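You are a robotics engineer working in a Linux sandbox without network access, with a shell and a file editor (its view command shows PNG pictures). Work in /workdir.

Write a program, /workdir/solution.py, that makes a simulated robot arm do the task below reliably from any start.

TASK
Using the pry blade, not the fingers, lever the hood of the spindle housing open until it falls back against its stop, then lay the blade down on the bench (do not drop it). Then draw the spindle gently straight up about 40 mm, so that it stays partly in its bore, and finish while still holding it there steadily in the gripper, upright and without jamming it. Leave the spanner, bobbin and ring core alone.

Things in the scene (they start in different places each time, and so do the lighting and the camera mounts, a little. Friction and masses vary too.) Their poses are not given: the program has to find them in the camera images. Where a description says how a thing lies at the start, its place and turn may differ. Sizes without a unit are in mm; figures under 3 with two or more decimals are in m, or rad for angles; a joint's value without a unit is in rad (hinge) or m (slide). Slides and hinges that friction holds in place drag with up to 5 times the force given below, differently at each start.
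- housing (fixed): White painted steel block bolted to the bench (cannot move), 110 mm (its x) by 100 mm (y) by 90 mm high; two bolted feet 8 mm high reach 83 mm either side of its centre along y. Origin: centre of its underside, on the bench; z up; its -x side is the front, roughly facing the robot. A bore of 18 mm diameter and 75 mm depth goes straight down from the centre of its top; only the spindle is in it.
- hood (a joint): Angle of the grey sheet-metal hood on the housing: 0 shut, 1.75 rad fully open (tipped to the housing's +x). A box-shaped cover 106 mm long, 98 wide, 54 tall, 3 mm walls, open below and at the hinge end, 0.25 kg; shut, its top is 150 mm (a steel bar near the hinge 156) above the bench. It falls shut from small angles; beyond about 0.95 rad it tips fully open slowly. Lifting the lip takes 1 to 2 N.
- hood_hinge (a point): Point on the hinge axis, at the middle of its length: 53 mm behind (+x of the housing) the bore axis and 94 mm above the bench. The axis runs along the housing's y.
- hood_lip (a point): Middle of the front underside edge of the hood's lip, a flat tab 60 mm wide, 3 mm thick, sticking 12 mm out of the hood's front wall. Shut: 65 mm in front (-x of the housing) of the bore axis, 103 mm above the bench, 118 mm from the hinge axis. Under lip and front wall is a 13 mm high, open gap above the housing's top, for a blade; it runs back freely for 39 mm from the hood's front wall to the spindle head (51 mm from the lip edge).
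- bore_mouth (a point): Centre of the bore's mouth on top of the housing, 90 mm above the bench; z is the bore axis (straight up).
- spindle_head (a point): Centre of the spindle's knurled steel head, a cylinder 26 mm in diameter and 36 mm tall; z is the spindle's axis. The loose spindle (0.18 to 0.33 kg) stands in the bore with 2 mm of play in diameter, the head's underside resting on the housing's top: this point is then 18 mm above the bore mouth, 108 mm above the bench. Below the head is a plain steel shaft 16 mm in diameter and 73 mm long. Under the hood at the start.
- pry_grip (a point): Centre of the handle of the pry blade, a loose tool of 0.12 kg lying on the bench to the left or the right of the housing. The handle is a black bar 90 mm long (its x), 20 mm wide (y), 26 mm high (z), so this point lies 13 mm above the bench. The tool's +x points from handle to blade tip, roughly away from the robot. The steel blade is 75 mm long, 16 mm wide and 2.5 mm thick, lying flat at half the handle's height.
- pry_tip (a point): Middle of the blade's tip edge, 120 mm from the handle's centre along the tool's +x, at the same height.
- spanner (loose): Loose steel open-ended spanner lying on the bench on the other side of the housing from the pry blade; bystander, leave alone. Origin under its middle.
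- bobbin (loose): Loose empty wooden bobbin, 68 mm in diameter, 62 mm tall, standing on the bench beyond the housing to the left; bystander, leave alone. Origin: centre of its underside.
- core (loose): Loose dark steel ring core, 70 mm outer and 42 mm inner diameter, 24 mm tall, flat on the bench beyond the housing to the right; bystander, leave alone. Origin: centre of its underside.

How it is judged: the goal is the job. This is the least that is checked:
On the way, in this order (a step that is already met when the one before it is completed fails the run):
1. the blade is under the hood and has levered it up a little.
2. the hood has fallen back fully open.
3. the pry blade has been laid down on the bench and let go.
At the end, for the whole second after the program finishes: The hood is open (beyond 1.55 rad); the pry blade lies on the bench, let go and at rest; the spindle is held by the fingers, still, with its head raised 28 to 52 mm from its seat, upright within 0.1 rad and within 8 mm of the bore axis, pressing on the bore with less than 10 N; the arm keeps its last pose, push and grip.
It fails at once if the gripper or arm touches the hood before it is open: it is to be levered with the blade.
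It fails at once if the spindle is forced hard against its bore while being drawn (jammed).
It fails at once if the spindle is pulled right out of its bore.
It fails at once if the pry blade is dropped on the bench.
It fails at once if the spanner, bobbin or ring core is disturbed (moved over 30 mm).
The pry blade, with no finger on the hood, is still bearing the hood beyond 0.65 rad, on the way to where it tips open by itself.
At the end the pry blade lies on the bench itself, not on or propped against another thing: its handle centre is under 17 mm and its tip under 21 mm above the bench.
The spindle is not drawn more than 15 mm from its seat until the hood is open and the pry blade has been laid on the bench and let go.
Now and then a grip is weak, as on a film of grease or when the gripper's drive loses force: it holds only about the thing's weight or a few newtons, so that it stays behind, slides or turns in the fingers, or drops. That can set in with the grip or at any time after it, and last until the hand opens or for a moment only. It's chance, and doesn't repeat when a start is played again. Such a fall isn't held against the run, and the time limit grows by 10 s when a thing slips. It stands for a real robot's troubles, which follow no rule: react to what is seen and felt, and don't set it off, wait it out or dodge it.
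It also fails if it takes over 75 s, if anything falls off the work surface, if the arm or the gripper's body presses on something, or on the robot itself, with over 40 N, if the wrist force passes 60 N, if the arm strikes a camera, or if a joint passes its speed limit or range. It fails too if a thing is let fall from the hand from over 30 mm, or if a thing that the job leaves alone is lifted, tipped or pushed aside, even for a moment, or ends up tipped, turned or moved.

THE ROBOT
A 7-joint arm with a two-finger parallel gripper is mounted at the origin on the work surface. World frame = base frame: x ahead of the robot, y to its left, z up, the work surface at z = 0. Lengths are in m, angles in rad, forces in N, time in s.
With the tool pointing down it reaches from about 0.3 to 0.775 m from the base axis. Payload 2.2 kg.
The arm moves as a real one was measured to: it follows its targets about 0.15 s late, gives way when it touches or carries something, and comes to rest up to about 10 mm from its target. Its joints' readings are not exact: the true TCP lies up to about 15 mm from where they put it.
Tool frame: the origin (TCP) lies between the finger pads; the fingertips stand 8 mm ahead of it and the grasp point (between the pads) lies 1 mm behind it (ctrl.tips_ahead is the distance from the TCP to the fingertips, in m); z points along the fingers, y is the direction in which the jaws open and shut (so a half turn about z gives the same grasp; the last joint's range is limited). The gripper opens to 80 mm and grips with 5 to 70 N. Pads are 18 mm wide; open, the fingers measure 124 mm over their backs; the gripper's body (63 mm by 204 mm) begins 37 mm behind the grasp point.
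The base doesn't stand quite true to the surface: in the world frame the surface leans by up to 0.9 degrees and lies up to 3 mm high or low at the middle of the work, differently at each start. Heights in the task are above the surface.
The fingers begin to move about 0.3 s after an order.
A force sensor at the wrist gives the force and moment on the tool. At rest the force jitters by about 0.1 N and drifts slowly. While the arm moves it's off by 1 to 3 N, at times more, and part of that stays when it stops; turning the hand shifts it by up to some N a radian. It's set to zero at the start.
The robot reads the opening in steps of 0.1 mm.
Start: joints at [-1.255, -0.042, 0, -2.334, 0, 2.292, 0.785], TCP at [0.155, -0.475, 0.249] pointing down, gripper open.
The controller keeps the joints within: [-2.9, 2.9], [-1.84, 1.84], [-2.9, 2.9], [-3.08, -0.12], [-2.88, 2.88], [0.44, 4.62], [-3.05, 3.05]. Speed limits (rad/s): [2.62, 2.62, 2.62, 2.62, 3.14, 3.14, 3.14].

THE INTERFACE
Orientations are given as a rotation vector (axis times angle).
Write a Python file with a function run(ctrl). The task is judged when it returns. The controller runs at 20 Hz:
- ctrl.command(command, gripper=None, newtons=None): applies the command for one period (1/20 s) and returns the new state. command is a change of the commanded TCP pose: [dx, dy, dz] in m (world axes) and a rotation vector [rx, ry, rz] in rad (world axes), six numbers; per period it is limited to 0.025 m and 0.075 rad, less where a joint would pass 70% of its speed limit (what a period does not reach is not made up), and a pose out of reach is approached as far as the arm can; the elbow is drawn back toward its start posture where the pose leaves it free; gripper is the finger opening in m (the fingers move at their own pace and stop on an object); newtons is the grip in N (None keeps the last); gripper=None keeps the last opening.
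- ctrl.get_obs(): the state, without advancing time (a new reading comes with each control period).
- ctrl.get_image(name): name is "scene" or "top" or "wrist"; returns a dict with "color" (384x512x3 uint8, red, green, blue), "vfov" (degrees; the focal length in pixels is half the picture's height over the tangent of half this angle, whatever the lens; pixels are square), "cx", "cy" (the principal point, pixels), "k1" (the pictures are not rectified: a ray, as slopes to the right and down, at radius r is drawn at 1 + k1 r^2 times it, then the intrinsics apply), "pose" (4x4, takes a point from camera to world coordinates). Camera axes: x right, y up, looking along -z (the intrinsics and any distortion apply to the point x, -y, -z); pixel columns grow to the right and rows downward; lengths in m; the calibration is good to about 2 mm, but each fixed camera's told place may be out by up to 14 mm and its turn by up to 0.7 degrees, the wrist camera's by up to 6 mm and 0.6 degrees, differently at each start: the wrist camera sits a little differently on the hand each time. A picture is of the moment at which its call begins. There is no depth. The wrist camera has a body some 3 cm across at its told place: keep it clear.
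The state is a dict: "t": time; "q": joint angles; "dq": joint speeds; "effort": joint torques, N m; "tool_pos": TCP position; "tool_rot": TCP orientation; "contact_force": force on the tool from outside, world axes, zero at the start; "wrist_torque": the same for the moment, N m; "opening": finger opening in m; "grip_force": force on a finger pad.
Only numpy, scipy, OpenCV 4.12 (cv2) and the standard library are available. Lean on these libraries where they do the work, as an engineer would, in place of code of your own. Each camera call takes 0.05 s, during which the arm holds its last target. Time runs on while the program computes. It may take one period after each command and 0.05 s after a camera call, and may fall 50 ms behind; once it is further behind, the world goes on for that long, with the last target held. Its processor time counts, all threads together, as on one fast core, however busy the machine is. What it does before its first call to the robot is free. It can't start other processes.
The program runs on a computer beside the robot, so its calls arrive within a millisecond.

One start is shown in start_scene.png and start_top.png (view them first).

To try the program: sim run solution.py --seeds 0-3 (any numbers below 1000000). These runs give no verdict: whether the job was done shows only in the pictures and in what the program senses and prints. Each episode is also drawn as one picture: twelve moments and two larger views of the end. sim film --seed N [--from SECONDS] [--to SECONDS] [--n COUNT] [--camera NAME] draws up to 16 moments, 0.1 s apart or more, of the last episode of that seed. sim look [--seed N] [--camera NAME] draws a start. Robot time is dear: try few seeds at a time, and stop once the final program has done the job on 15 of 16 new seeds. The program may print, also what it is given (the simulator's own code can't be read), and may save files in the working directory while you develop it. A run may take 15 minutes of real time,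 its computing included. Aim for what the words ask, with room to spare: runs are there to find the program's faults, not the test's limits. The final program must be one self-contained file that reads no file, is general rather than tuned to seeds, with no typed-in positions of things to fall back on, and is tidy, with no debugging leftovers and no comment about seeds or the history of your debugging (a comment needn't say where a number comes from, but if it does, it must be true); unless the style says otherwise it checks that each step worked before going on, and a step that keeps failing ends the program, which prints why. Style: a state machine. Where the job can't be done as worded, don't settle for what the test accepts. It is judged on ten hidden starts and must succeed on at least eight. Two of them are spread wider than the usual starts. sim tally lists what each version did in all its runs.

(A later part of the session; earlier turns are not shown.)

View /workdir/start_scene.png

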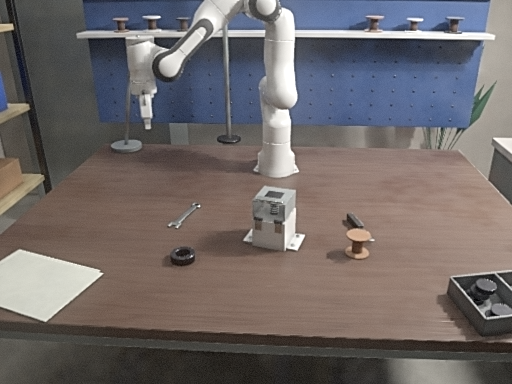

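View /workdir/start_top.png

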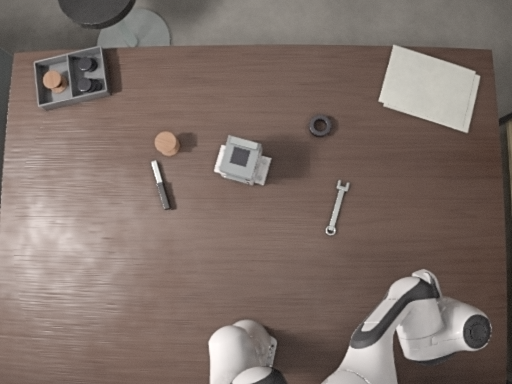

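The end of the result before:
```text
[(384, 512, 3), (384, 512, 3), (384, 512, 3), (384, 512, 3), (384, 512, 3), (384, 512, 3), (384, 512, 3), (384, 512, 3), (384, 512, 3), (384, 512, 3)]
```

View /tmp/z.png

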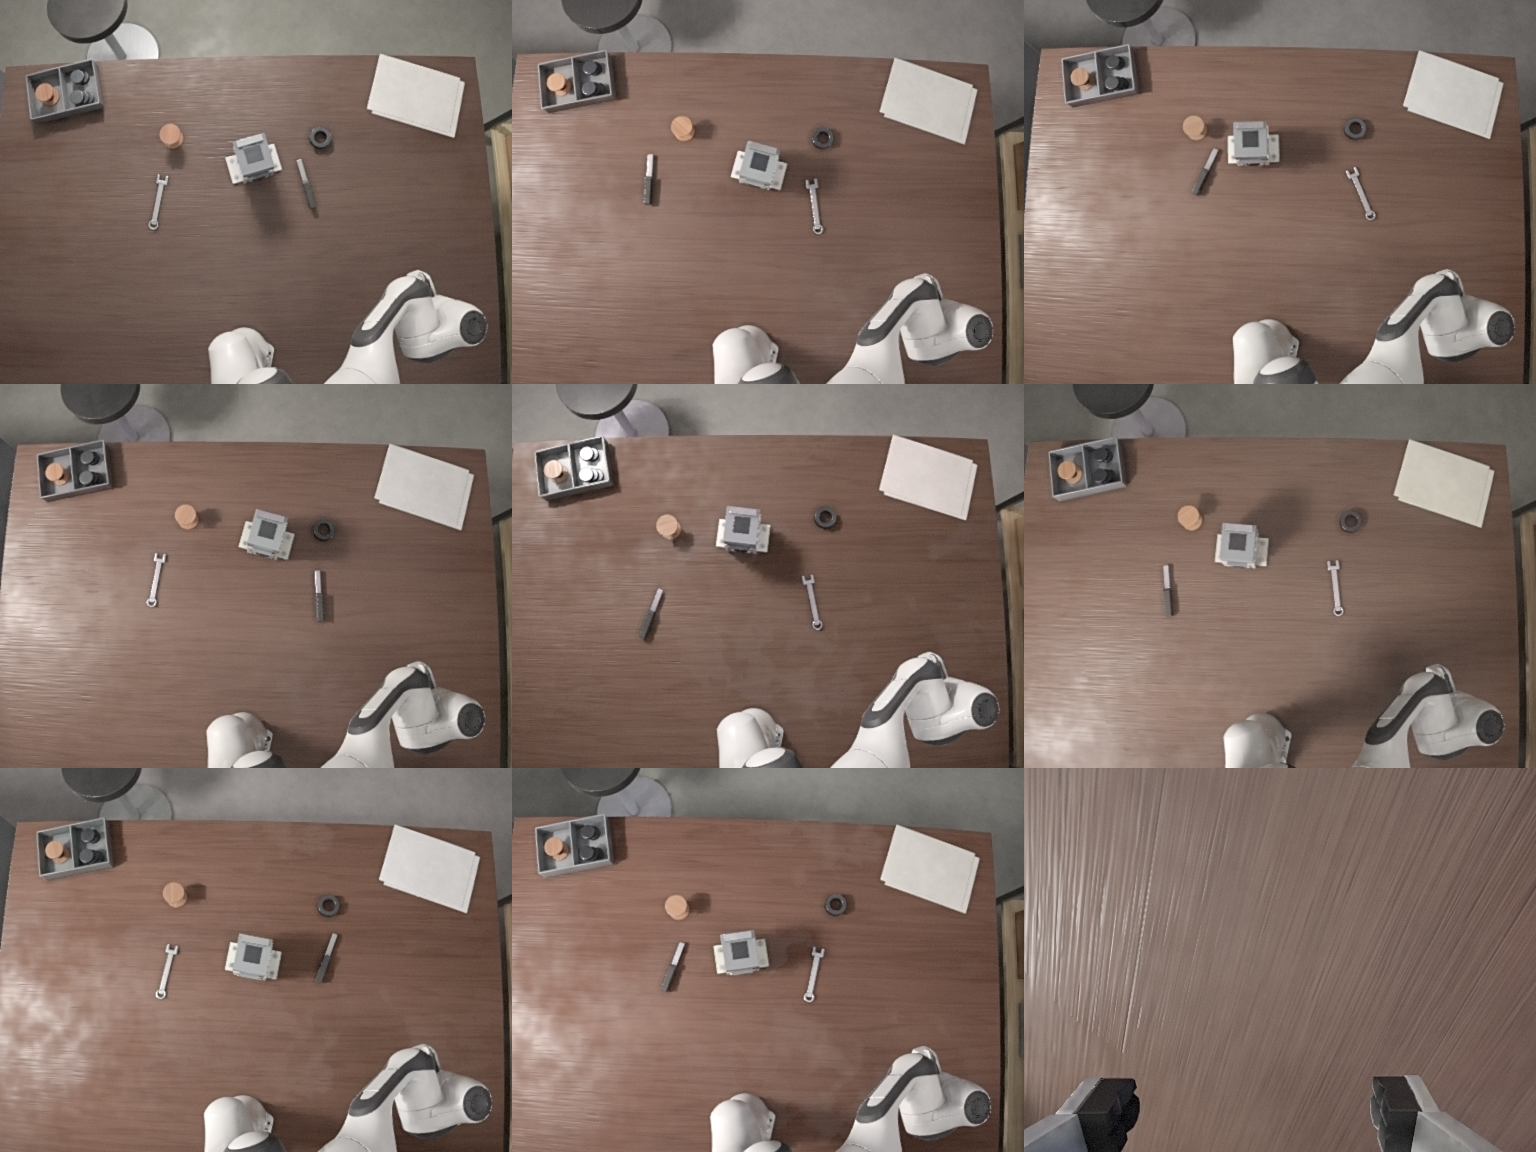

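```bash
mkdir -p /workdir/dev; cd /workdir; cat > dev/ex1.py <<'E'
import numpy as np, cv2, pickle
from scipy.spatial.transform import Rotation as Rot
np.set_printoptions(precision=4,suppress=True,linewidth=150)
def run(ctrl):
    o=ctrl.get_obs(); print(o, ctrl.tips_ahead, [a for a in dir(ctrl) if a[0]!='_'])
    D={};L=[]
    for n in ('top','scene','wrist'):
        im=ctrl.get_image(n); D[n]=(im,o); print(n,{k:v for k,v in im.items() if k!='color'})
    p=np.array(o['tool_pos']); R=Rot.from_rotvec(o['tool_rot'])
    print(R.as_matrix())
    def go(P,yaw,T,name,g=None):
        nonlocal p,R
        Rg=Rot.from_euler('z',yaw)*Rot.from_euler('x',np.pi)
        n=int(T*20); dp=np.array(P)-p; dr=(Rg*R.inv()).as_rotvec()
        s=np.linspace(0,1,n+1); s=s*s*(3-2*s)
        for d in np.diff(s):
            o=ctrl.command(np.r_[dp*d,dr*d],g); L.append(o)
        for i in range(14): o=ctrl.command(np.zeros(6)); L.append(o)
        p=np.array(P);R=Rg
        print(name,o['t'],np.array(o['tool_pos'])-p,(Rot.from_rotvec(o['tool_rot'])*R.inv()).as_rotvec(),o['contact_force'],o['wrist_torque'],o['q'])
        D[name]=(ctrl.get_image('wrist'),o)
    go([.42,-.2,.25],0,2.5,'a')
    go([.42,0,.25],0,1.5,'b')
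    go([.42,.22,.2],0,1.5,'c')
    go([.42,.22,.1],0,1,'d')
    go([.36,0,.2],0,1.5,'e',0.02)
    go([.36,0,.11],0,1,'f')
    pickle.dump((D,L),open('dev/ex1.pk','wb'))
E
sim run dev/ex1.py --seeds 2; python3 -c "
import pickle,cv2,numpy as np
D,L=pickle.load(open('dev/ex1.pk','rb'))
I=[D[k][0]['color'][...,::-1] for k in 'abcdef']
cv2.imwrite('/tmp/z.png',np.vstack([np.hstack(I[:3]),np.hstack(I[3:])]))"
```

View /tmp/z.png

```text
seed 2: ran (14.95 s)
  peaks (forces smoothed over 0.04 s; joint_speed as a share of its limit): {'wrist_N': 0.96, 'joint_speed': 0.23}
  printed:
    {'t': 0.0, 'q': array([-1.2551, -0.0424,  0.0002, -2.3363, -0.    ,  2.2924,  0.7854]), 'dq': array([ 0.0009,  0.0011,  0.001 , -0.0003,  0.0005, -0.0006,  0.0004]), 'effort': array([ -0.1807, -26.8276,  -0.2185,  21.1709,   0.4733,   2.3958,   0.0384]), 'tool_pos': array([ 0.1551, -0.4745,  0.2486]), 'tool_rot': array([-2.5424,  1.8438,  0.002 ]), 'contact_force': array([0., 0., 0.]), 'wrist_torque': array([ 0.001 ,  0.0052, -0.0028]), 'grip_force': 0.0, 'opening': 0.08054599999999999} 0.008 ['MotionError', 'command', 'get_image', 'get_obs', 'tips_ahead']
    top {'vfov': 49.16618844009615, 'cx': 252.85270899813108, 'cy': 188.61215495521063, 'k1': -0.11878105602645037, 'pose': array([[ 0.0107,  0.9908, -0.1347,  0.3336],
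           [-0.9999,  0.0123,  0.0106, -0.0296],
           [ 0.0121,  0.1346,  0.9908,  1.368 ],
           [ 0.    ,  0.    ,  0.    ,  1.    ]])}
    scene {'vfov': 45.28785177385387, 'cx': 263.36011970668466, 'cy': 197.26400184414845, 'k1': -0.05965945748000256, 'pose': array([[-0.0825, -0.4322,  0.898 ,  1.7886],
           [ 0.9966, -0.0301,  0.0771,  0.0724],
           [-0.0063,  0.9013,  0.4332,  0.6956],
           [ 0.    ,  0.    ,  0.    ,  1.    ]])}
    wrist {'vfov': 60.01244028429827, 'cx': 260.9906539288121, 'cy': 195.8132703759502, 'k1': 0.03166019415897116, 'pose': array([[-0.9505,  0.2881,  0.1164,  0.1735],
           [-0.3107, -0.8826, -0.3528, -0.5537],
           [ 0.0011, -0.3715,  0.9284,  0.332 ],
           [ 0.    ,  0.    ,  0.    ,  1.    ]])}
    [[ 0.3107 -0.9505 -0.0005]
     [-0.9505 -0.3107  0.0015]
     [-0.0016  0.     -1.    ]]
    a 3.35 [-0.0046  0.0019  0.0009] [-0.0006  0.009  -0.0146] [ 0.1747 -0.083   0.1719] [ 0.0211  0.0046 -0.002 ] [-0.6581 -0.1575  0.2132 -2.456   0.0385  2.2938  0.3269]
    b 5.6 [ 0.0018 -0.0009 -0.0027] [0.0044 0.0182 0.011 ] [-0.2274  0.5253  0.1316] [ 0.0109 -0.023  -0.0104] [-0.2609 -0.2657  0.2585 -2.5716  0.095   2.2938  0.699 ]
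    c 7.85 [-0.0049 -0.003   0.0008] [0.0041 0.0154 0.0053] [-0.2248  0.1894 -0.1073] [ 0.0285 -0.0289 -0.0002] [ 0.166  -0.038   0.314  -2.4718  0.0342  2.4236  1.234 ]
    d 9.6 [-0.0039 -0.0032 -0.0002] [-0.0024  0.0184  0.0062] [-0.0634 -0.1678  0.0638] [ 0.0324 -0.0256 -0.0075] [ 0.3105  0.2135  0.1587 -2.4908 -0.0621  2.6834  1.3011]
    e 11.85 [ 0.0043  0.0023 -0.0039] [ 0.0089 -0.0047 -0.0171] [0.0341 0.0996 0.2408] [0.0147 0.0109 0.0052] [ 0.1033 -0.3377 -0.1094 -2.8135 -0.0446  2.482   0.8377]
    f 13.6 [-0.0039 -0.      0.0001] [-0.008   0.0143 -0.0064] [-0.2679  0.0322  0.1526] [ 0.0433 -0.013  -0.0008] [ 0.0909 -0.0698 -0.096  -2.8561 -0.0408  2.772   0.8251]
seed 2 drawn, picture: /workdir/pics/film_1_2.png
1 run
```

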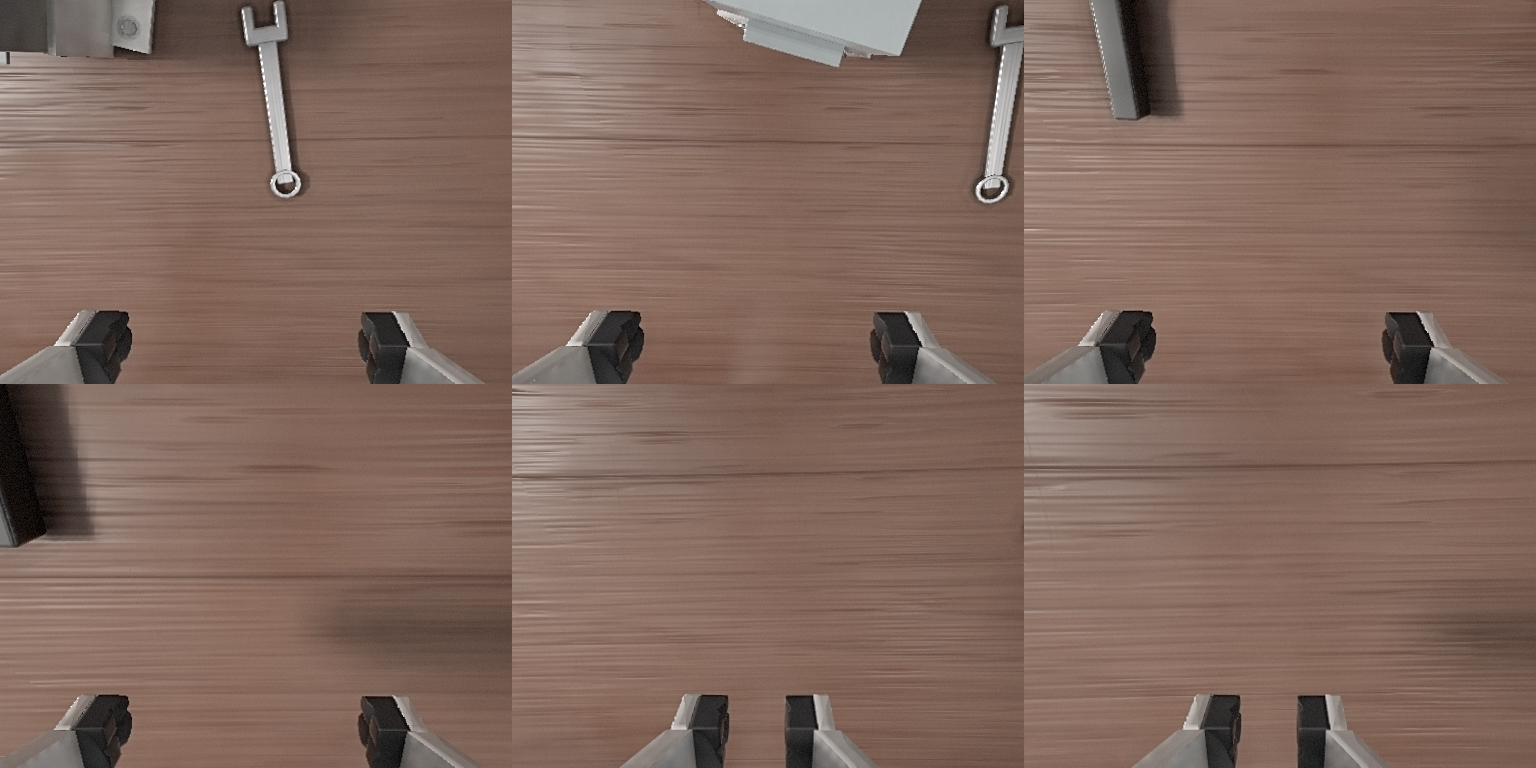

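```bash
cd /workdir; mkdir -p dev/top; time (for s in $(seq 1 60); do f=$(sim look --seed $s --camera top | awk '{print $2}'); mv $f dev/top/$s.png; done); python3 -c "
import cv2,numpy as np
I=[cv2.imread(f'dev/top/{i}.png')[100:260,120:376] for i in range(1,61)]
cv2.imwrite('/tmp/z.png',np.vstack([np.hstack(I[k:k+7]) for k in range(0,56,7)]))"
```

View /tmp/z.png

```text

real	3m6.423s
user	0m3.085s
sys	0m1.238s
```

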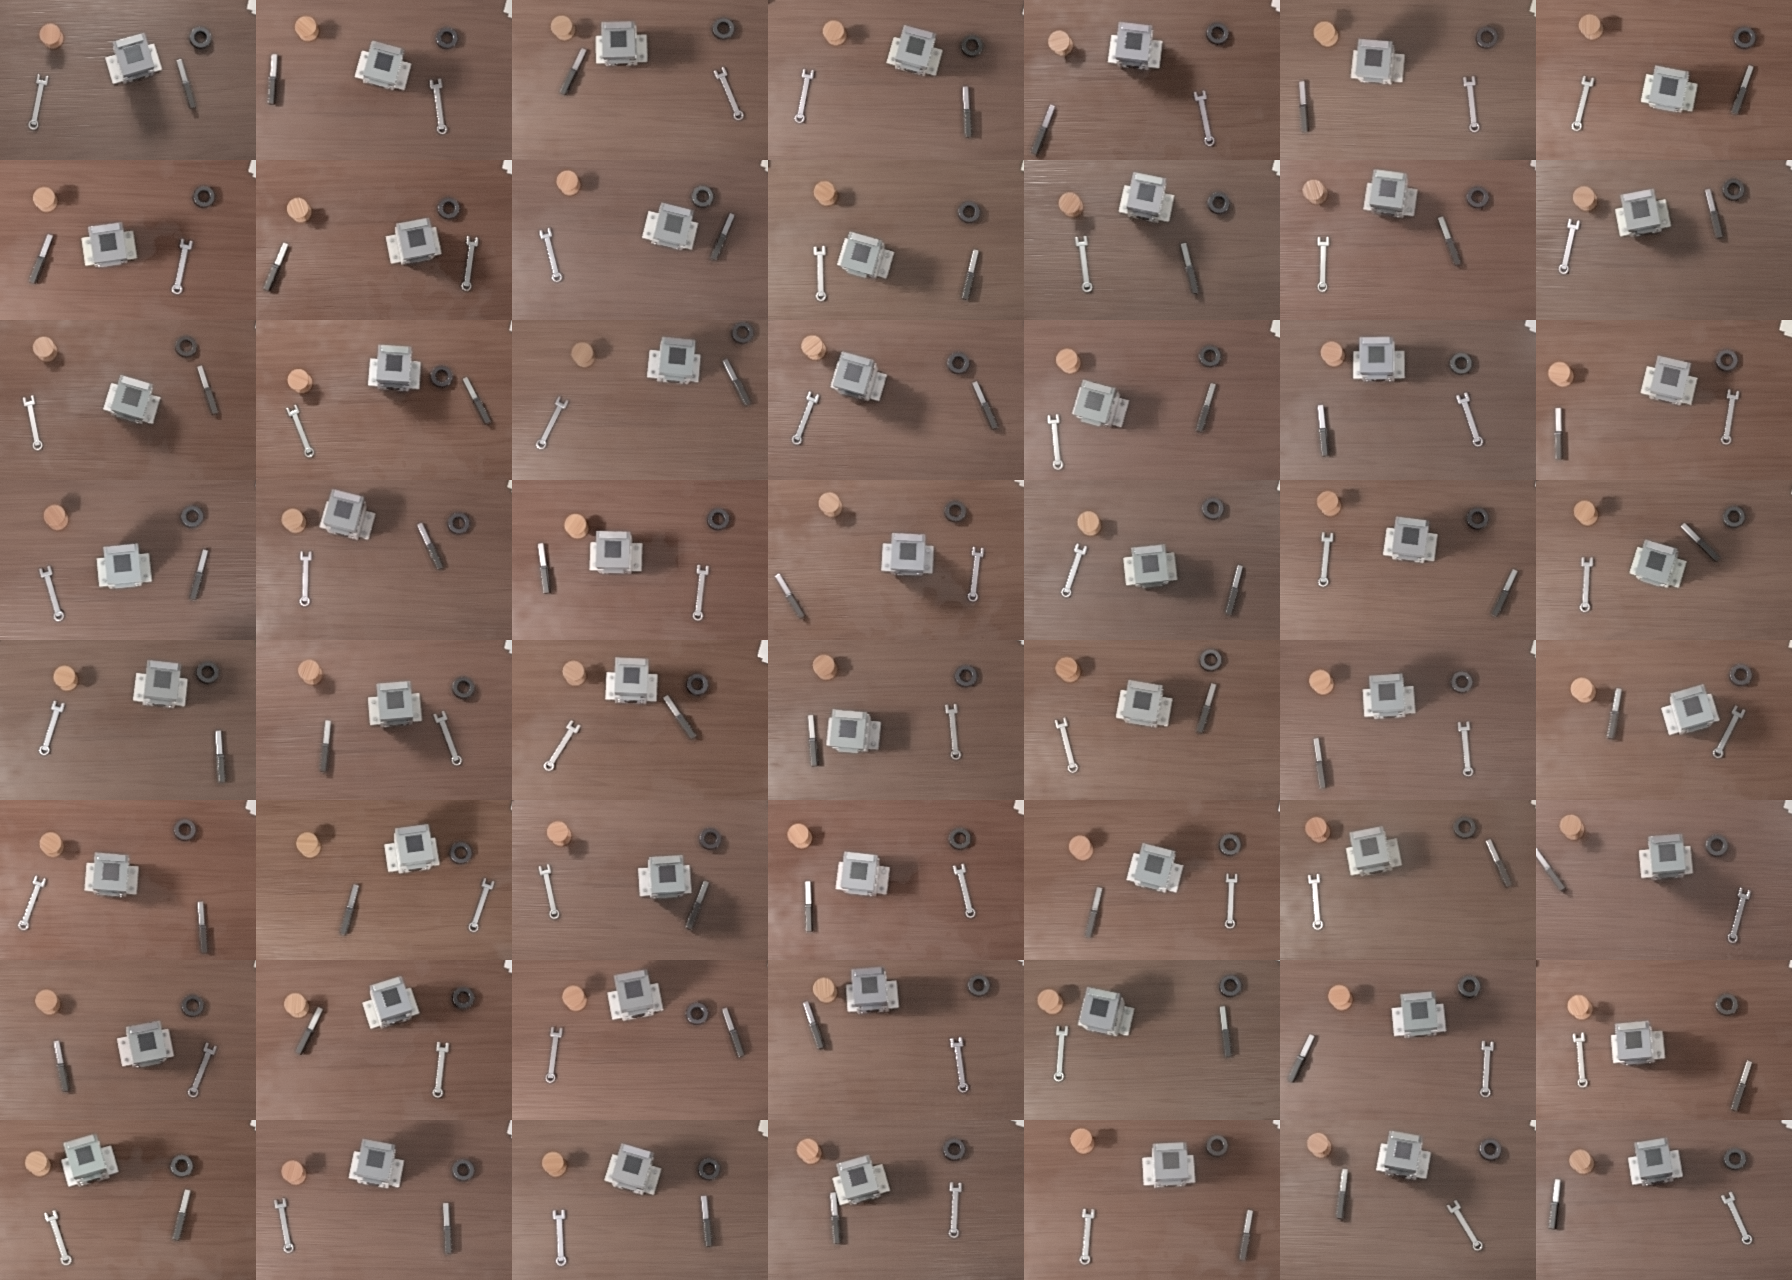

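```bash
cd /workdir; cat > dev/v.py <<'E'
import cv2, numpy as np
from scipy.spatial.transform import Rotation as Rot
cv2.setNumThreads(1)
def pose(p=(0,0,0), yaw=0., pitch=0., roll=0.):
    T=np.eye(4); T[:3,:3]=Rot.from_euler('ZYX',[yaw,pitch,roll]).as_matrix(); T[:3,3]=p; return T
def apply(T,P): return np.asarray(P,float)@T[:3,:3].T+T[:3,3]
class View:
    def __init__(s,im):
        s.rgb=im['color']; s.pose=np.array(im['pose']); s.c=np.array([im['cx'],im['cy']]); s.k1=im['k1']
        s.f=s.rgb.shape[0]/2/np.tan(np.radians(im['vfov'])/2)
    def project(s,P):
        c=(np.asarray(P)-s.pose[:3,3])@s.pose[:3,:3]
        u=c[...,:2]*[1,-1]/np.maximum(-c[...,2:],1e-3)
        return s.c+s.f*u*(1+s.k1*np.minimum((u*u).sum(-1,keepdims=True),1.5))
    def ray(s,px,z):
        d=(np.array(px,float)-s.c)/s.f;u=d.copy()
        for i in range(8): u=d/(1+s.k1*(u@u))
        r=s.pose[:3,:3]@[u[0],-u[1],-1]; return s.pose[:3,3]+r*(z-s.pose[2,3])/r[2]
class Plan:
    def __init__(s,view,z,lo=(.2,-.5),hi=(.85,.5),step=.0025):
        s.lo=np.array(lo);s.step=step;s.z=z
        X,Y=np.meshgrid(np.arange(lo[0],hi[0],step),np.arange(lo[1],hi[1],step),indexing='ij')
        uv=view.project(np.dstack([X,Y,np.full_like(X,z)])).astype(np.float32)
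        rgb=cv2.remap(view.rgb,uv,None,cv2.INTER_LINEAR,borderMode=cv2.BORDER_REPLICATE)
        s.rgb=rgb
        bg=cv2.medianBlur(rgb,2*int(.13/step/1.5)+1)
        a,b=np.log(rgb.astype(np.float32)+8),np.log(bg.astype(np.float32)+8)
        red=lambda l:l[...,0]-(l[...,1]+l[...,2])/2
        s.grey=np.clip(1-red(a)/np.maximum(red(b),.08),-1,1)
        s.light=np.clip((a-b).mean(-1),-.7,.7)
    def match(s,terms,yaws,reach):
        n=int(reach/s.step); g=np.arange(-n,n+1)*s.step; X,Y=np.meshgrid(g,g,indexing='ij')
        best=(-9,)
        for yaw in yaws:
            x,y=X*np.cos(yaw)+Y*np.sin(yaw),Y*np.cos(yaw)-X*np.sin(yaw)
            def box(x0,x1,w): 
                return np.clip(np.minimum(np.minimum(x-x0,x1-x),w-abs(y))/s.step+.5,0,1)
            sc=terms(box,lambda im,k:cv2.filter2D(im,-1,(k/k.sum()).astype(np.float32)))
            i=np.unravel_index(sc.argmax(),sc.shape)
            if sc[i]>best[0]: best=(float(sc[i]),s.lo+np.array(i)*s.step,yaw)
        return best
def find_hood(v):
    m=Plan(v,.15)
    def t(box,mean):
        top=box(-.053,.053,.049); sq=box(-.022,.022,.02)
        return mean(m.grey,top)-mean(m.grey,box(-.065,.065,.061)-top)*.5+mean(m.light,top-sq)-mean(m.light,sq)
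    return m.match(t,np.arange(-.75,.76,.05),.09)
def find_pry(v,yaws=np.arange(-1.2,1.21,.06)):
    m=Plan(v,.02)
    def t(box,mean):
        h=box(-.045,.045,.010);b=box(.045,.12,.008)
        hs=box(-.057,.045,.024)-box(-.049,.045,.014);bs=box(.045,.132,.022)-box(.045,.124,.012)
        gh=mean(m.grey,h)-mean(m.grey,hs);gb=mean(m.grey,b)-mean(m.grey,bs)
        lh=mean(m.light,h);lb=mean(m.light,b)
        return 2*np.minimum(gh,gb)+np.minimum(lb-lh,.5)-np.maximum(lh,0)*2
    return m.match(t,yaws,.135)
E
cat > dev/t1.py <<'E'
import sys;sys.path.insert(0,'dev')
from v import *
import pickle,time
D,L=pickle.load(open('dev/ex1.pk','rb'));im=D['top'][0]
O=[]
for s in range(1,61):
    im['color']=cv2.imread(f'dev/top/{s}.png')[...,::-1].copy();v=View(im)
    t=time.time();h=find_hood(v);p=find_pry(v);t=time.time()-t
    H=pose([*h[1],0],h[2]);P=pose([*p[1],.013],p[2]);rel=np.linalg.inv(H)@P
    print(s,'%.2f'%t,'%.2f'%h[0],h[1].round(3),'%.2f'%h[2],'|','%.2f'%p[0],p[1].round(3),'%.2f'%p[2],'rel',(rel[:2,3]*1e3).round(),'%.2f'%(p[2]-h[2]))
    c=im['color'][...,::-1].copy()
    cv2.polylines(c,[v.project(apply(H,[[-.053,-.049,.15],[.053,-.049,.15],[.053,.049,.15],[-.053,.049,.15]])).round().astype(np.int32)],True,(0,255,0))
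    cv2.polylines(c,[v.project(apply(P,[[-.045,0,0],[.12,0,0]])).round().astype(np.int32)],True,(0,255,255))
    O.append(c[100:260,120:376])
cv2.imwrite('/tmp/z.png',np.vstack([np.hstack(O[k:k+7]) for k in range(0,56,7)]))
E
python3 dev/t1.py
```

View /tmp/z.png

```text
1 7.74 1.03 [ 0.605 -0.042] 0.30 | 1.63 [ 0.508 -0.225] 0.30 rel [-147. -146.] 0.00
2 7.28 1.39 [ 0.58  -0.025] -0.25 | 1.81 [0.515 0.34 ] -0.06 rel [-153.  338.] 0.19
3 7.17 1.32 [0.65 0.04] 0.05 | 1.75 [0.545 0.205] -0.42 rel [-97. 170.] -0.47
4 7.78 1.32 [ 0.63  -0.083] -0.30 | 1.76 [ 0.415 -0.258] 0.06 rel [-154. -231.] 0.36
5 7.51 1.31 [0.643 0.03 ] -0.10 | 1.84 [0.348 0.335] -0.36 rel [-324.  274.] -0.26
6 7.36 1.25 [0.592 0.078] -0.10 | 1.55 [0.422 0.31 ] 0.06 rel [-192.  214.] 0.16
7 7.22 1.34 [ 0.508 -0.042] -0.20 | 2.14 [ 0.488 -0.272] -0.36 rel [  26. -229.] -0.16
8 7.80 1.34 [0.518 0.032] 0.15 | 1.92 [0.452 0.265] -0.36 rel [-30. 240.] -0.51
9 7.58 1.32 [ 0.532 -0.122] 0.20 | 2.00 [0.425 0.335] -0.36 rel [-14. 470.] -0.56
10 7.69 1.30 [ 0.2 -0.5] -0.30 | 1.77 [ 0.532 -0.285] -0.42 rel [254. 304.] -0.12
11 7.89 1.19 [0.485 0.078] -0.30 | 1.75 [ 0.405 -0.26 ] -0.24 rel [  23. -346.] 0.06
12 7.05 1.21 [ 0.67  -0.008] -0.20 | 1.80 [ 0.422 -0.157] 0.24 rel [-213. -196.] 0.44
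13 6.64 1.13 [0.682 0.035] -0.15 | 1.64 [ 0.515 -0.172] 0.36 rel [-135. -230.] 0.51
14 7.18 1.27 [ 0.2 -0.5] -0.75 | 1.76 [ 0.602 -0.198] 0.24 rel [ 88. 496.] 0.99
15 7.26 1.18 [ 0.538 -0.037] -0.30 | 1.70 [ 0.55  -0.298] 0.30 rel [  89. -245.] 0.60
16 7.17 1.36 [ 0.638 -0.055] -0.05 | 1.80 [ 0.515 -0.348] 0.48 rel [-108. -298.] 0.53
17 6.98 1.37 [ 0.66  -0.135] -0.10 | 1.66 [ 0.58 -0.36] 0.48 rel [ -57. -232.] 0.58
18 7.90 1.23 [ 0.2 -0.5] -0.05 | 1.75 [ 0.505 -0.33 ] 0.42 rel [296. 185.] 0.47
19 7.46 1.14 [0.52  0.145] -0.25 | 1.75 [ 0.492 -0.192] -0.30 rel [  57. -334.] -0.05
20 7.43 1.37 [ 0.2 -0.5] -0.70 | 1.89 [0.415 0.245] 0.12 rel [-316.  708.] 0.82
21 7.53 1.18 [ 0.598 -0.045] -0.25 | 1.68 [0.402 0.312] 0.06 rel [-277.  298.] 0.31
22 7.88 1.33 [ 0.518 -0.013] 0.10 | 1.80 [ 0.47 -0.25] -0.30 rel [ -71. -232.] -0.40
23 6.94 1.40 [ 0.2 -0.5] -0.70 | 1.77 [ 0.565 -0.19 ] 0.42 rel [ 79. 472.] 1.12
24 6.43 1.29 [0.558 0.052] 0.00 | 1.90 [0.485 0.28 ] 0.18 rel [-72. 228.] 0.18
25 7.12 1.23 [ 0.2 -0.5] -0.40 | 1.59 [0.395 0.298] 0.60 rel [-131.  810.] 1.00
26 7.72 1.17 [ 0.515 -0.022] 0.10 | 1.74 [ 0.422 -0.288] -0.24 rel [-118. -254.] -0.34
27 7.41 1.57 [ 0.2 -0.5] -0.35 | 1.70 [ 0.412 -0.328] -0.48 rel [140. 235.] -0.13
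28 7.93 1.32 [ 0.522 -0.003] -0.30 | 1.72 [ 0.592 -0.162] 0.84 rel [ 114. -132.] 1.14
29 8.06 1.20 [ 0.65  -0.128] -0.10 | 1.81 [ 0.392 -0.328] 0.06 rel [-236. -225.] 0.16
30 7.15 1.18 [ 0.588 -0.06 ] 0.10 | 1.68 [0.43  0.162] -0.06 rel [-135.  237.] -0.16
31 7.06 1.35 [0.66 0.  ] -0.05 | 1.94 [ 0.53  -0.175] 0.60 rel [-121. -181.] 0.65
32 7.03 1.45 [ 0.2 -0.5] -0.35 | 1.92 [0.448 0.24 ] 0.12 rel [-21. 780.] 0.47
33 7.01 1.29 [0.582 0.003] -0.15 | 1.82 [ 0.552 -0.195] -0.30 rel [  -0. -200.] -0.15
34 7.12 1.19 [0.61  0.037] 0.05 | 1.61 [0.365 0.25 ] 0.18 rel [-234.  224.] 0.13
35 7.07 1.16 [ 0.568 -0.11 ] 0.30 | 1.65 [0.532 0.14 ] -0.12 rel [ 40. 249.] -0.42
36 7.95 1.10 [0.55  0.025] -0.05 | 1.70 [ 0.365 -0.27 ] 0.06 rel [-170. -304.] 0.11
37 7.22 1.53 [ 0.635 -0.115] 0.10 | 1.84 [0.412 0.093] -0.24 rel [-201.  229.] -0.34
38 6.89 1.28 [ 0.545 -0.107] 0.05 | 1.62 [ 0.435 -0.2  ] -0.36 rel [-114.  -87.] -0.41
39 7.12 1.24 [0.552 0.083] -0.10 | 1.84 [0.42  0.255] 0.06 rel [-149.  158.] 0.16
40 7.23 1.28 [ 0.572 -0.035] -0.25 | 1.75 [0.408 0.165] -0.18 rel [-209.  153.] 0.07
41 7.15 1.09 [0.625 0.09 ] 0.20 | 1.47 [ 0.578 -0.338] 0.42 rel [-131. -410.] 0.22
42 7.29 1.16 [ 0.2 -0.5] -0.70 | 1.63 [0.55  0.332] 0.66 rel [-269.  862.] 1.36
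43 8.73 1.32 [ 0.522 -0.083] 0.20 | 1.70 [0.428 0.182] 0.24 rel [-40. 279.] 0.04
44 8.16 1.64 [0.847 0.498] 0.00 | 1.90 [0.545 0.233] -0.42 rel [-303. -265.] -0.42
45 8.50 1.22 [ 0.678 -0.005] 0.15 | 1.77 [ 0.542 -0.342] 0.30 rel [-184. -314.] 0.15
46 7.67 1.26 [ 0.2 -0.5] -0.75 | 1.79 [0.562 0.235] 0.36 rel [-236.  785.] 1.11
47 8.60 1.39 [0.622 0.133] -0.20 | 1.76 [ 0.545 -0.27 ] 0.12 rel [   4. -410.] 0.32
48 8.32 1.21 [ 0.615 -0.06 ] 0.15 | 1.86 [0.458 0.332] -0.42 rel [-97. 412.] -0.57
49 8.67 1.17 [0.525 0.062] 0.10 | 1.81 [ 0.365 -0.267] -0.30 rel [-192. -312.] -0.40
50 8.26 1.28 [0.66  0.105] 0.30 | 1.99 [ 0.47  -0.195] -0.24 rel [-270. -230.] -0.54
51 10.02 1.28 [0.65 0.  ] -0.20 | 1.78 [ 0.425 -0.232] 0.06 rel [-174. -273.] 0.26
52 7.79 1.34 [ 0.633 -0.003] -0.30 | 1.74 [ 0.45  -0.245] 0.12 rel [-103. -286.] 0.42
53 7.34 1.31 [0.595 0.088] 0.30 | 1.67 [0.448 0.165] 0.12 rel [-118.  118.] -0.18
54 7.91 1.14 [0.808 0.49 ] 0.15 | 1.69 [ 0.398 -0.328] -0.18 rel [-528. -747.] -0.33
55 7.58 1.23 [ 0.2 -0.5] -0.70 | 1.79 [0.532 0.192] -0.06 rel [-192.  744.] 0.64
56 8.18 1.39 [ 0.2 -0.5] -0.70 | 1.91 [0.498 0.335] -0.12 rel [-310.  830.] 0.58
57 8.03 1.24 [0.67  0.005] -0.10 | 1.76 [0.555 0.152] 0.00 rel [-129.  135.] 0.10
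58 7.78 1.16 [ 0.653 -0.083] -0.15 | 1.52 [0.455 0.13 ] -0.48 rel [-227.  181.] -0.33
59 7.44 1.12 [0.812 0.498] -0.05 | 1.87 [ 0.52  -0.083] 0.00 rel [-263. -594.] 0.05
60 7.95 1.17 [ 0.2 -0.5] -0.25 | 1.72 [ 0.51  -0.355] -0.78 rel [264. 217.] -0.53
```

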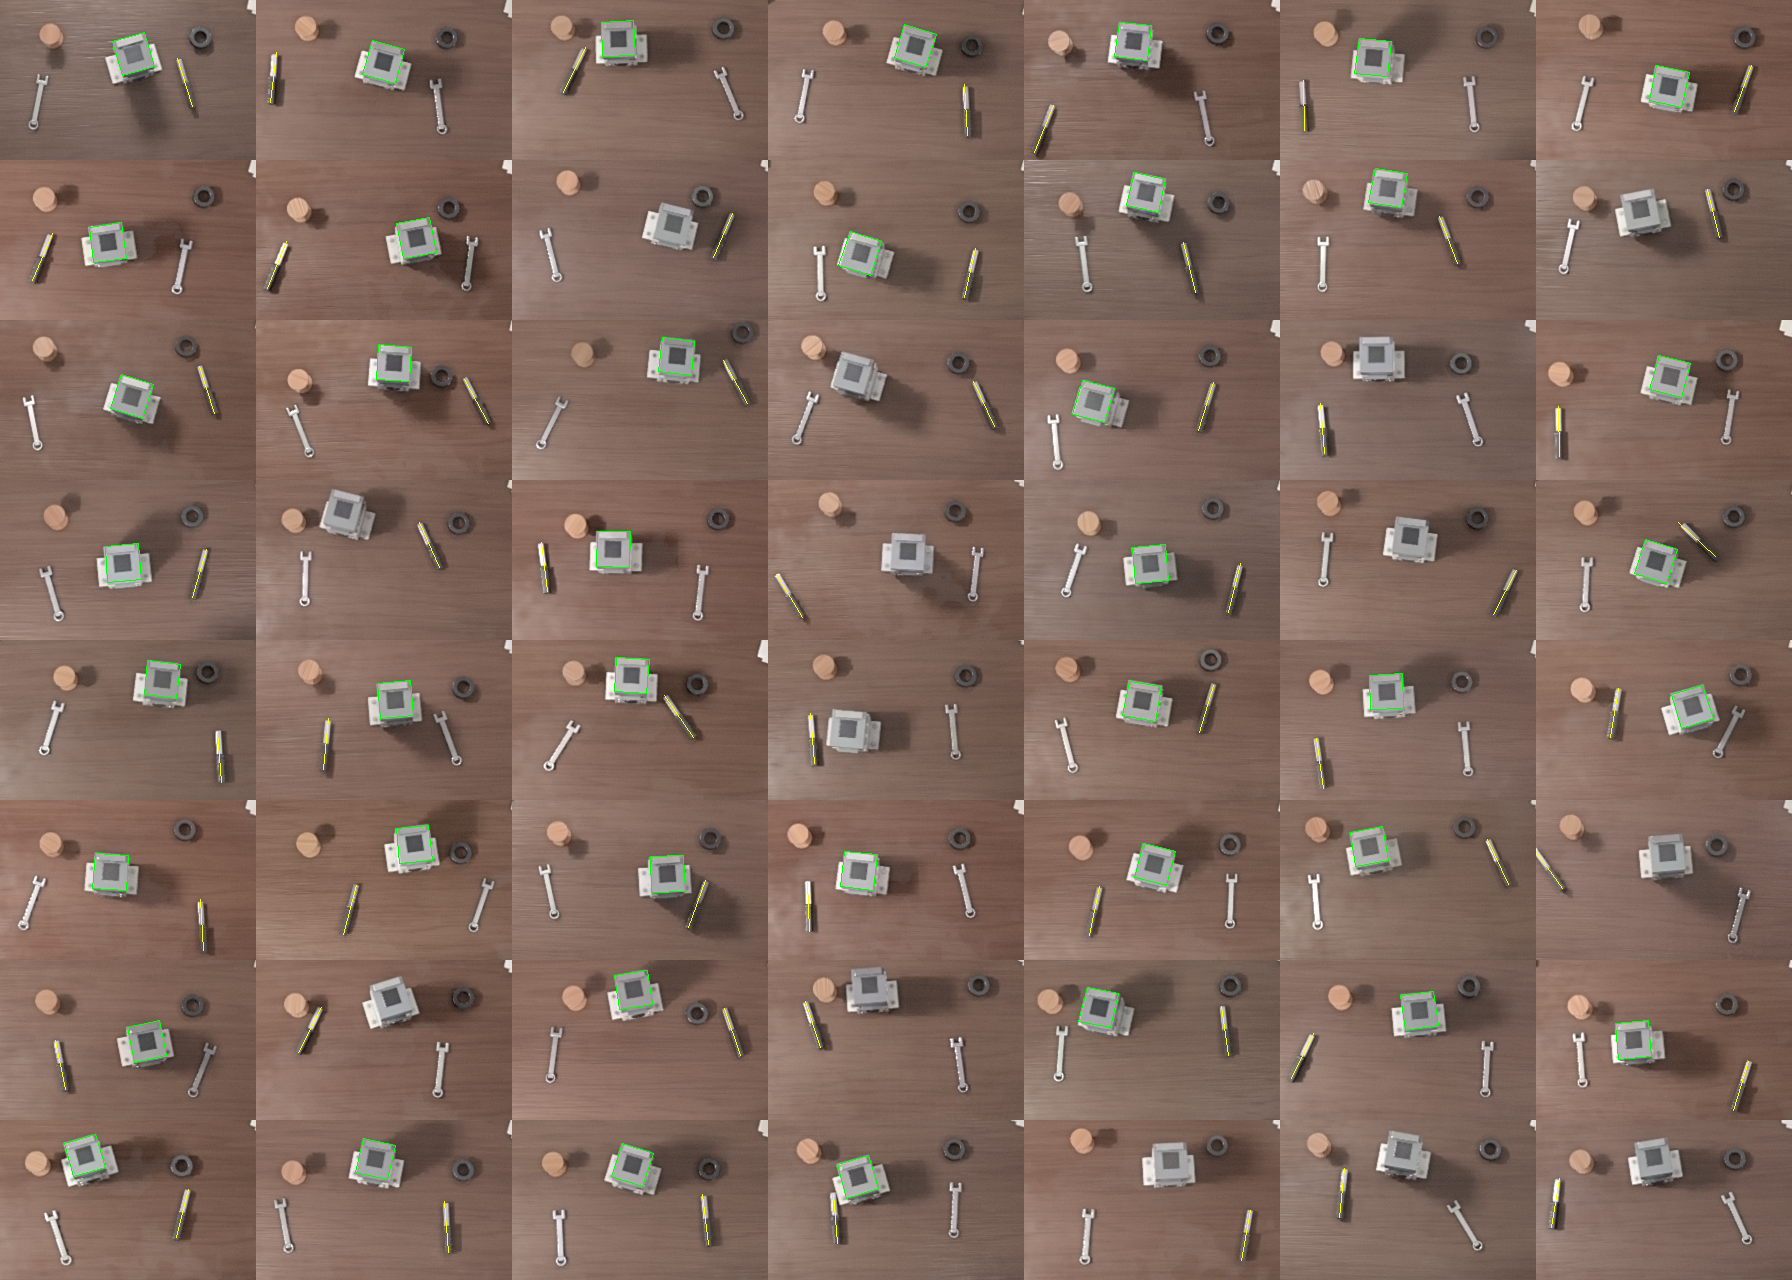

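```bash
cd /workdir; python3 - <<'E'
s=open('dev/v.py').read()
s=s[:s.index('    def match')]+'''    def match(s,score,yaws):
        stack=np.dstack([s.grey,s.light]); h,w=s.grey.shape; n=int(np.hypot(h,w)); pad=int(.14/s.step)
        best=(-9,)
        for yaw in yaws:
            c,si=np.cos(yaw),np.sin(yaw)
            nh,nw=int(h*abs(c)+w*abs(si)),int(w*abs(c)+h*abs(si))
            A=np.array([[c,si],[-si,c]]); b=np.array([w,h])/2-A@(np.array([nw,nh])/2+pad)
            S=cv2.integral(cv2.warpAffine(stack,np.c_[A,b],(nw+2*pad,nh+2*pad),flags=cv2.INTER_LINEAR|cv2.WARP_INVERSE_MAP),sdepth=cv2.CV_32F)
            def mean(ch,x0,x1,y0,y1):
                i0,i1,j0,j1=(pad+round(v/s.step) for v in (x0,x1,y0,y1))
                at=lambda i,j:S[i:i+nh,j:j+nw,ch]
                return (at(i1,j1)-at(i0,j1)-at(i1,j0)+at(i0,j0))/((i1-i0)*(j1-j0))
            sc=score(lambda *b:mean(0,*b),lambda *b:mean(1,*b))
            i,j=np.unravel_index(sc.argmax(),sc.shape)
            if sc[i,j]>best[0]: best=(float(sc[i,j]),s.lo+(A@[j+pad-.5,i+pad-.5]+b)[::-1]*s.step,yaw)
        return best
def find_hood(v):
    m=Plan(v,.15,lo=(.35,-.3),hi=(.82,.3))
    def t(grey,light):
        rim=np.minimum.reduce([light(-.05,-.03,-.045,.045),light(.025,.05,-.045,.045),light(-.05,.05,-.045,-.025),light(-.05,.05,.025,.045)])
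        return grey(-.053,.053,-.05,.05)+rim-light(-.02,.02,-.02,.02)-.3*grey(.055,.07,-.05,.05)
    return m.match(t,np.arange(-.72,.73,.06))
def find_pry(v,yaws=np.arange(-1.2,1.21,.08)):
    m=Plan(v,.02,step=.003)
    def t(grey,light):
        gh=grey(-.045,.045,-.01,.01)-(grey(-.045,.045,-.027,-.015)+grey(-.045,.045,.015,.027)+grey(-.06,-.05,-.01,.01))/3
        gb=grey(.045,.12,-.007,.007)-(grey(.045,.12,-.024,-.012)+grey(.045,.12,.012,.024)+grey(.125,.135,-.007,.007))/3
        lh=light(-.045,.045,-.01,.01);lb=light(.045,.12,-.007,.007)
        return 2*np.minimum(gh,gb)+np.minimum(lb-lh,.5)-np.maximum(lh,0)*2
    return m.match(t,yaws)
'''
open('dev/v.py','w').write(s)
E
python3 dev/t1.py
python3 - <<'E'
import pickle,numpy as np
np.set_printoptions(precision=2,suppress=True,linewidth=150)
D,L=pickle.load(open('/workdir/dev/ex1.pk','rb'))
for o in L[60:190:3]: print('%.2f'%o['t'],o['tool_pos']*1e3,o['contact_force'],o['wrist_torque'])
E
```

```text
1 0.64 1.31 [ 0.604 -0.04 ] 0.30 | 1.77 [ 0.505 -0.225] 0.24 rel [-149. -147.] -0.06
2 0.60 1.63 [ 0.581 -0.025] -0.24 | 1.79 [0.512 0.341] -0.08 rel [-154.  339.] 0.16
3 0.66 1.60 [0.651 0.039] 0.12 | 1.80 [0.538 0.209] -0.40 rel [-91. 182.] -0.52
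4 0.70 1.58 [ 0.631 -0.083] -0.24 | 1.81 [ 0.412 -0.259] 0.08 rel [-171. -223.] 0.32
5 0.60 1.60 [0.646 0.03 ] -0.06 | 1.90 [0.346 0.336] -0.32 rel [-318.  287.] -0.26
6 0.63 1.51 [0.591 0.074] -0.12 | 1.60 [0.418 0.31 ] 0.08 rel [-200.  214.] 0.20
7 0.60 1.68 [ 0.509 -0.042] -0.18 | 2.12 [ 0.482 -0.272] -0.32 rel [  15. -231.] -0.14
8 0.70 1.65 [0.521 0.031] 0.12 | 1.97 [0.446 0.267] -0.32 rel [-46. 243.] -0.44
9 0.61 1.60 [ 0.535 -0.12 ] 0.24 | 1.99 [0.423 0.336] -0.40 rel [ -0. 470.] -0.64
10 0.66 1.50 [ 0.578 -0.124] -0.24 | 1.80 [ 0.527 -0.281] -0.40 rel [ -12. -165.] -0.16
11 0.62 1.46 [0.487 0.073] -0.24 | 1.81 [ 0.401 -0.26 ] -0.24 rel [  -4. -344.] 0.00
12 0.68 1.51 [ 0.672 -0.008] -0.18 | 1.87 [ 0.421 -0.159] 0.24 rel [-220. -193.] 0.42
13 0.65 1.41 [0.682 0.035] -0.12 | 1.71 [ 0.511 -0.173] 0.40 rel [-145. -227.] 0.52
14 0.67 1.48 [0.62  0.045] 0.18 | 1.86 [ 0.603 -0.198] 0.24 rel [ -60. -235.] 0.06
15 0.70 1.46 [ 0.538 -0.037] -0.30 | 1.82 [ 0.546 -0.299] 0.32 rel [  85. -248.] 0.62
16 0.69 1.66 [ 0.641 -0.056] 0.00 | 1.96 [ 0.518 -0.346] 0.48 rel [-123. -290.] 0.48
17 0.76 1.65 [ 0.663 -0.134] -0.06 | 1.72 [ 0.574 -0.361] 0.48 rel [ -76. -232.] 0.54
18 0.72 1.36 [0.607 0.1  ] -0.24 | 1.82 [ 0.501 -0.334] 0.40 rel [   0. -446.] 0.64
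19 0.87 1.37 [0.522 0.142] -0.24 | 1.82 [ 0.49  -0.193] -0.32 rel [  48. -332.] -0.08
20 0.73 1.56 [0.664 0.069] 0.00 | 1.92 [0.408 0.243] 0.08 rel [-255.  174.] 0.08
21 0.66 1.49 [ 0.597 -0.044] -0.24 | 1.69 [0.396 0.314] 0.00 rel [-280.  301.] 0.24
22 0.72 1.67 [ 0.519 -0.011] 0.00 | 1.89 [ 0.463 -0.248] -0.24 rel [ -56. -237.] -0.24
23 0.73 1.46 [0.678 0.096] -0.24 | 1.83 [ 0.563 -0.191] 0.48 rel [ -44. -306.] 0.72
24 0.71 1.61 [0.559 0.054] 0.00 | 1.95 [0.487 0.28 ] 0.24 rel [-72. 226.] 0.24
25 0.76 1.54 [ 0.554 -0.061] 0.00 | 1.73 [0.396 0.297] 0.56 rel [-157.  358.] 0.56
26 0.80 1.46 [ 0.517 -0.022] 0.12 | 1.84 [ 0.417 -0.286] -0.24 rel [-131. -250.] -0.36
27 0.73 1.66 [ 0.599 -0.033] -0.12 | 1.79 [ 0.408 -0.325] -0.48 rel [-154. -313.] -0.36
28 0.76 1.62 [ 0.525 -0.004] -0.30 | 1.77 [ 0.583 -0.17 ] 0.80 rel [ 105. -142.] 1.10
29 0.75 1.49 [ 0.65  -0.127] -0.12 | 1.89 [ 0.394 -0.33 ] 0.08 rel [-230. -232.] 0.20
30 0.69 1.48 [ 0.589 -0.056] 0.12 | 1.74 [0.423 0.164] -0.08 rel [-139.  239.] -0.20
31 0.61 1.67 [ 0.661 -0.001] 0.00 | 2.04 [ 0.527 -0.177] 0.64 rel [-134. -176.] 0.64
32 0.80 1.46 [0.5   0.112] -0.06 | 1.93 [0.439 0.239] 0.08 rel [-69. 124.] 0.14
33 0.78 1.62 [0.585 0.001] -0.12 | 1.89 [ 0.552 -0.194] -0.32 rel [  -9. -198.] -0.20
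34 0.74 1.49 [0.609 0.038] 0.06 | 1.69 [0.364 0.25 ] 0.16 rel [-232.  226.] 0.10
35 0.69 1.46 [ 0.571 -0.108] 0.36 | 1.70 [0.527 0.142] -0.16 rel [ 47. 250.] -0.52
36 0.77 1.41 [0.553 0.023] -0.06 | 1.71 [ 0.359 -0.27 ] 0.08 rel [-176. -304.] 0.14
37 0.69 1.83 [ 0.636 -0.113] 0.12 | 1.93 [0.413 0.092] -0.24 rel [-197.  230.] -0.36
38 0.73 1.57 [ 0.55  -0.106] 0.12 | 1.67 [ 0.431 -0.199] -0.40 rel [-129.  -78.] -0.52
39 0.79 1.52 [0.554 0.08 ] -0.12 | 1.87 [0.42  0.253] 0.08 rel [-155.  155.] 0.20
40 0.79 1.63 [ 0.574 -0.033] -0.24 | 1.82 [0.404 0.168] -0.24 rel [-213.  155.] 0.00
41 0.69 1.38 [0.628 0.088] 0.24 | 1.53 [ 0.574 -0.338] 0.40 rel [-153. -401.] 0.16
42 0.75 1.33 [ 0.612 -0.033] 0.12 | 1.75 [0.548 0.332] 0.64 rel [-19. 370.] 0.52
43 0.72 1.54 [ 0.524 -0.082] 0.18 | 1.76 [0.421 0.181] 0.24 rel [-54. 277.] 0.06
44 0.72 1.68 [ 0.657 -0.046] 0.36 | 1.92 [0.541 0.235] -0.48 rel [-10. 304.] -0.84
45 0.72 1.50 [ 0.678 -0.006] 0.18 | 1.86 [ 0.539 -0.345] 0.32 rel [-197. -309.] 0.14
46 0.78 1.38 [0.694 0.055] 0.18 | 1.86 [0.564 0.234] 0.40 rel [-96. 199.] 0.22
47 0.71 1.68 [0.624 0.13 ] -0.18 | 1.85 [ 0.54 -0.27] 0.08 rel [ -11. -409.] 0.26
48 0.68 1.53 [ 0.617 -0.06 ] 0.12 | 1.86 [0.448 0.337] -0.48 rel [-120.  415.] -0.60
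49 0.69 1.48 [0.527 0.062] 0.12 | 1.88 [ 0.364 -0.268] -0.32 rel [-202. -308.] -0.44
50 0.69 1.61 [0.662 0.105] 0.36 | 2.04 [ 0.461 -0.192] -0.24 rel [-292. -207.] -0.60
51 0.63 1.57 [ 0.651 -0.002] -0.18 | 1.81 [ 0.419 -0.235] 0.08 rel [-186. -271.] 0.26
52 0.73 1.66 [ 0.633 -0.004] -0.24 | 1.81 [ 0.444 -0.245] 0.08 rel [-126. -279.] 0.32
53 0.65 1.61 [0.596 0.088] 0.30 | 1.77 [0.447 0.168] 0.08 rel [-118.  120.] -0.22
54 0.67 1.40 [ 0.646 -0.08 ] 0.06 | 1.73 [ 0.397 -0.326] -0.16 rel [-264. -231.] -0.22
55 0.67 1.39 [ 0.679 -0.01 ] -0.12 | 1.88 [0.533 0.191] -0.08 rel [-169.  183.] 0.04
56 0.65 1.49 [0.658 0.006] 0.18 | 1.88 [0.494 0.336] -0.08 rel [-102.  355.] -0.26
57 0.67 1.53 [0.674 0.006] 0.00 | 1.81 [0.555 0.152] 0.00 rel [-118.  146.] 0.00
58 0.69 1.42 [ 0.654 -0.081] -0.18 | 1.52 [0.451 0.133] -0.48 rel [-239.  174.] -0.30
59 0.72 1.31 [0.579 0.172] -0.06 | 1.93 [ 0.517 -0.082] 0.00 rel [ -47. -257.] 0.06
60 0.69 1.34 [ 0.547 -0.136] 0.30 | 1.78 [ 0.506 -0.351] -0.80 rel [-103. -193.] -1.10
3.20 [ 415.29 -198.45  250.83] [-0.12  0.04  0.08] [0.01 0.   0.01]
3.35 [ 415.45 -198.15  250.93] [ 0.17 -0.08  0.17] [ 0.02  0.   -0.  ]
3.55 [ 415.58 -197.87  250.91] [ 0.14 -0.14  0.02] [-0.01  0.02  0.  ]
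3.70 [ 417.45 -193.82  250.9 ] [-0.11 -1.16  0.5 ] [-0.06  0.02 -0.01]
3.85 [ 420.87 -180.88  248.64] [-0.82 -0.29  1.74] [-0.05  0.   -0.  ]
4.00 [ 423.9  -159.44  244.95] [ 0.88  1.05 -0.42] [-0.05 -0.03  0.  ]
4.15 [ 425.64 -131.25  244.45] [-1.22  0.36  0.3 ] [-0.01 -0.04  0.  ]
4.30 [ 425.48 -100.46  245.6 ] [ 0.81  0.81 -0.13] [ 0.03 -0.04 -0.01]
4.45 [424.43 -70.38 246.36] [-0.08  1.4  -0.01] [ 0.05 -0.02 -0.  ]
4.60 [423.54 -43.28 246.64] [0.19 0.48 0.63] [ 0.06 -0.01 -0.01]
4.75 [422.94 -21.42 246.76] [0.54 0.56 0.25] [ 0.08 -0.01 -0.  ]
4.90 [422.57  -7.11 246.83] [-0.14  0.46 -0.02] [ 0.09 -0.02 -0.  ]
5.05 [422.38  -1.22 246.71] [-0.45  0.76 -0.17] [ 0.09 -0.02 -0.  ]
5.20 [422.24  -1.69 246.8 ] [ 0.07  0.22 -0.48] [ 0.02 -0.01 -0.01]
5.35 [422.11  -2.2  247.04] [-0.13  0.15  0.01] [ 0.01 -0.02  0.  ]
5.50 [421.95  -1.38 247.2 ] [-0.57  0.13 -0.1 ] [ 0.02 -0.02 -0.  ]
5.70 [421.74  -0.67 247.38] [0.02 0.13 0.19] [-0.   -0.02  0.  ]
5.85 [421.51   0.55 247.33] [-0.33 -1.    0.29] [-0.06 -0.03 -0.  ]
6.00 [420.21   9.84 246.14] [-0.19 -1.01 -0.19] [-0.06 -0.04  0.01]
6.15 [418.07  29.3  243.89] [-0.36  0.73 -0.04] [-0.05 -0.03  0.01]
6.30 [416.1   56.68 239.67] [ 1.01 -0.22 -0.03] [-0.   -0.01 -0.  ]
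6.45 [414.13  87.77 232.24] [1.34 0.13 1.08] [ 0.03 -0.03  0.  ]
6.60 [412.07 120.   224.09] [-0.62 -1.58 -0.75] [ 0.05  0.   -0.01]
6.75 [411.44 152.   217.71] [ 1.53  1.18 -0.11] [ 0.04 -0.01  0.  ]
6.90 [411.52 179.67 211.57] [-0.33  0.27  0.87] [ 0.07 -0.02  0.  ]
7.05 [412.15 201.06 205.99] [-0.06  1.54 -0.05] [ 0.08 -0.01  0.  ]
7.20 [412.97 214.54 201.99] [0.28 0.53 0.05] [ 0.1  -0.02 -0.01]
7.35 [414.05 218.13 200.44] [-0.52  0.67 -0.18] [ 0.06 -0.01  0.  ]
7.50 [415.24 216.58 200.6 ] [ 0.12  0.06 -0.02] [ 0.01 -0.04 -0.  ]
7.65 [415.24 216.64 200.72] [-0.23  0.    0.05] [ 0.04 -0.03 -0.  ]
7.80 [415.08 217.03 200.81] [-0.22  0.19  0.01] [ 0.04 -0.02 -0.  ]
8.00 [415.13 216.97 200.91] [-0.01  0.1  -0.05] [ 0.02 -0.02 -0.01]
8.15 [415.02 216.89 199.46] [ 0.03 -0.28  0.99] [ 0.03 -0.01  0.01]
8.30 [415.04 216.86 189.02] [-0.27  0.74  0.99] [ 0.05 -0.03 -0.01]
8.45 [414.37 216.3  168.26] [ 1.15 -1.3  -0.32] [ 0.04 -0.03 -0.  ]
8.60 [414.27 216.1  144.69] [ 0.83  0.07 -1.3 ] [ 0.03 -0.03  0.01]
8.75 [414.57 216.24 123.15] [ 1.1   0.27 -1.28] [ 0.04 -0.05  0.01]
8.90 [414.44 216.24 106.72] [ 0.1   0.59 -0.26] [ 0.04 -0.04 -0.01]
9.05 [414.5  216.4   99.47] [-0.13 -0.14 -0.45] [ 0.04 -0.03  0.01]
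9.20 [415.54 217.01  99.81] [ 0.16  0.34 -0.28] [ 0.03 -0.05 -0.  ]
9.35 [416.03 217.16 100.  ] [0.17 0.27 0.07] [ 0.05 -0.04  0.01]
9.50 [416.07 216.92  99.85] [-0.    0.05 -0.14] [ 0.04 -0.03  0.01]
9.70 [416.14 216.74  99.72] [0.01 0.04 0.13] [ 0.05 -0.04 -0.01]
9.85 [416.47 216.03  99.63] [-0.27  0.64  0.02] [ 0.09 -0.01 -0.  ]
```

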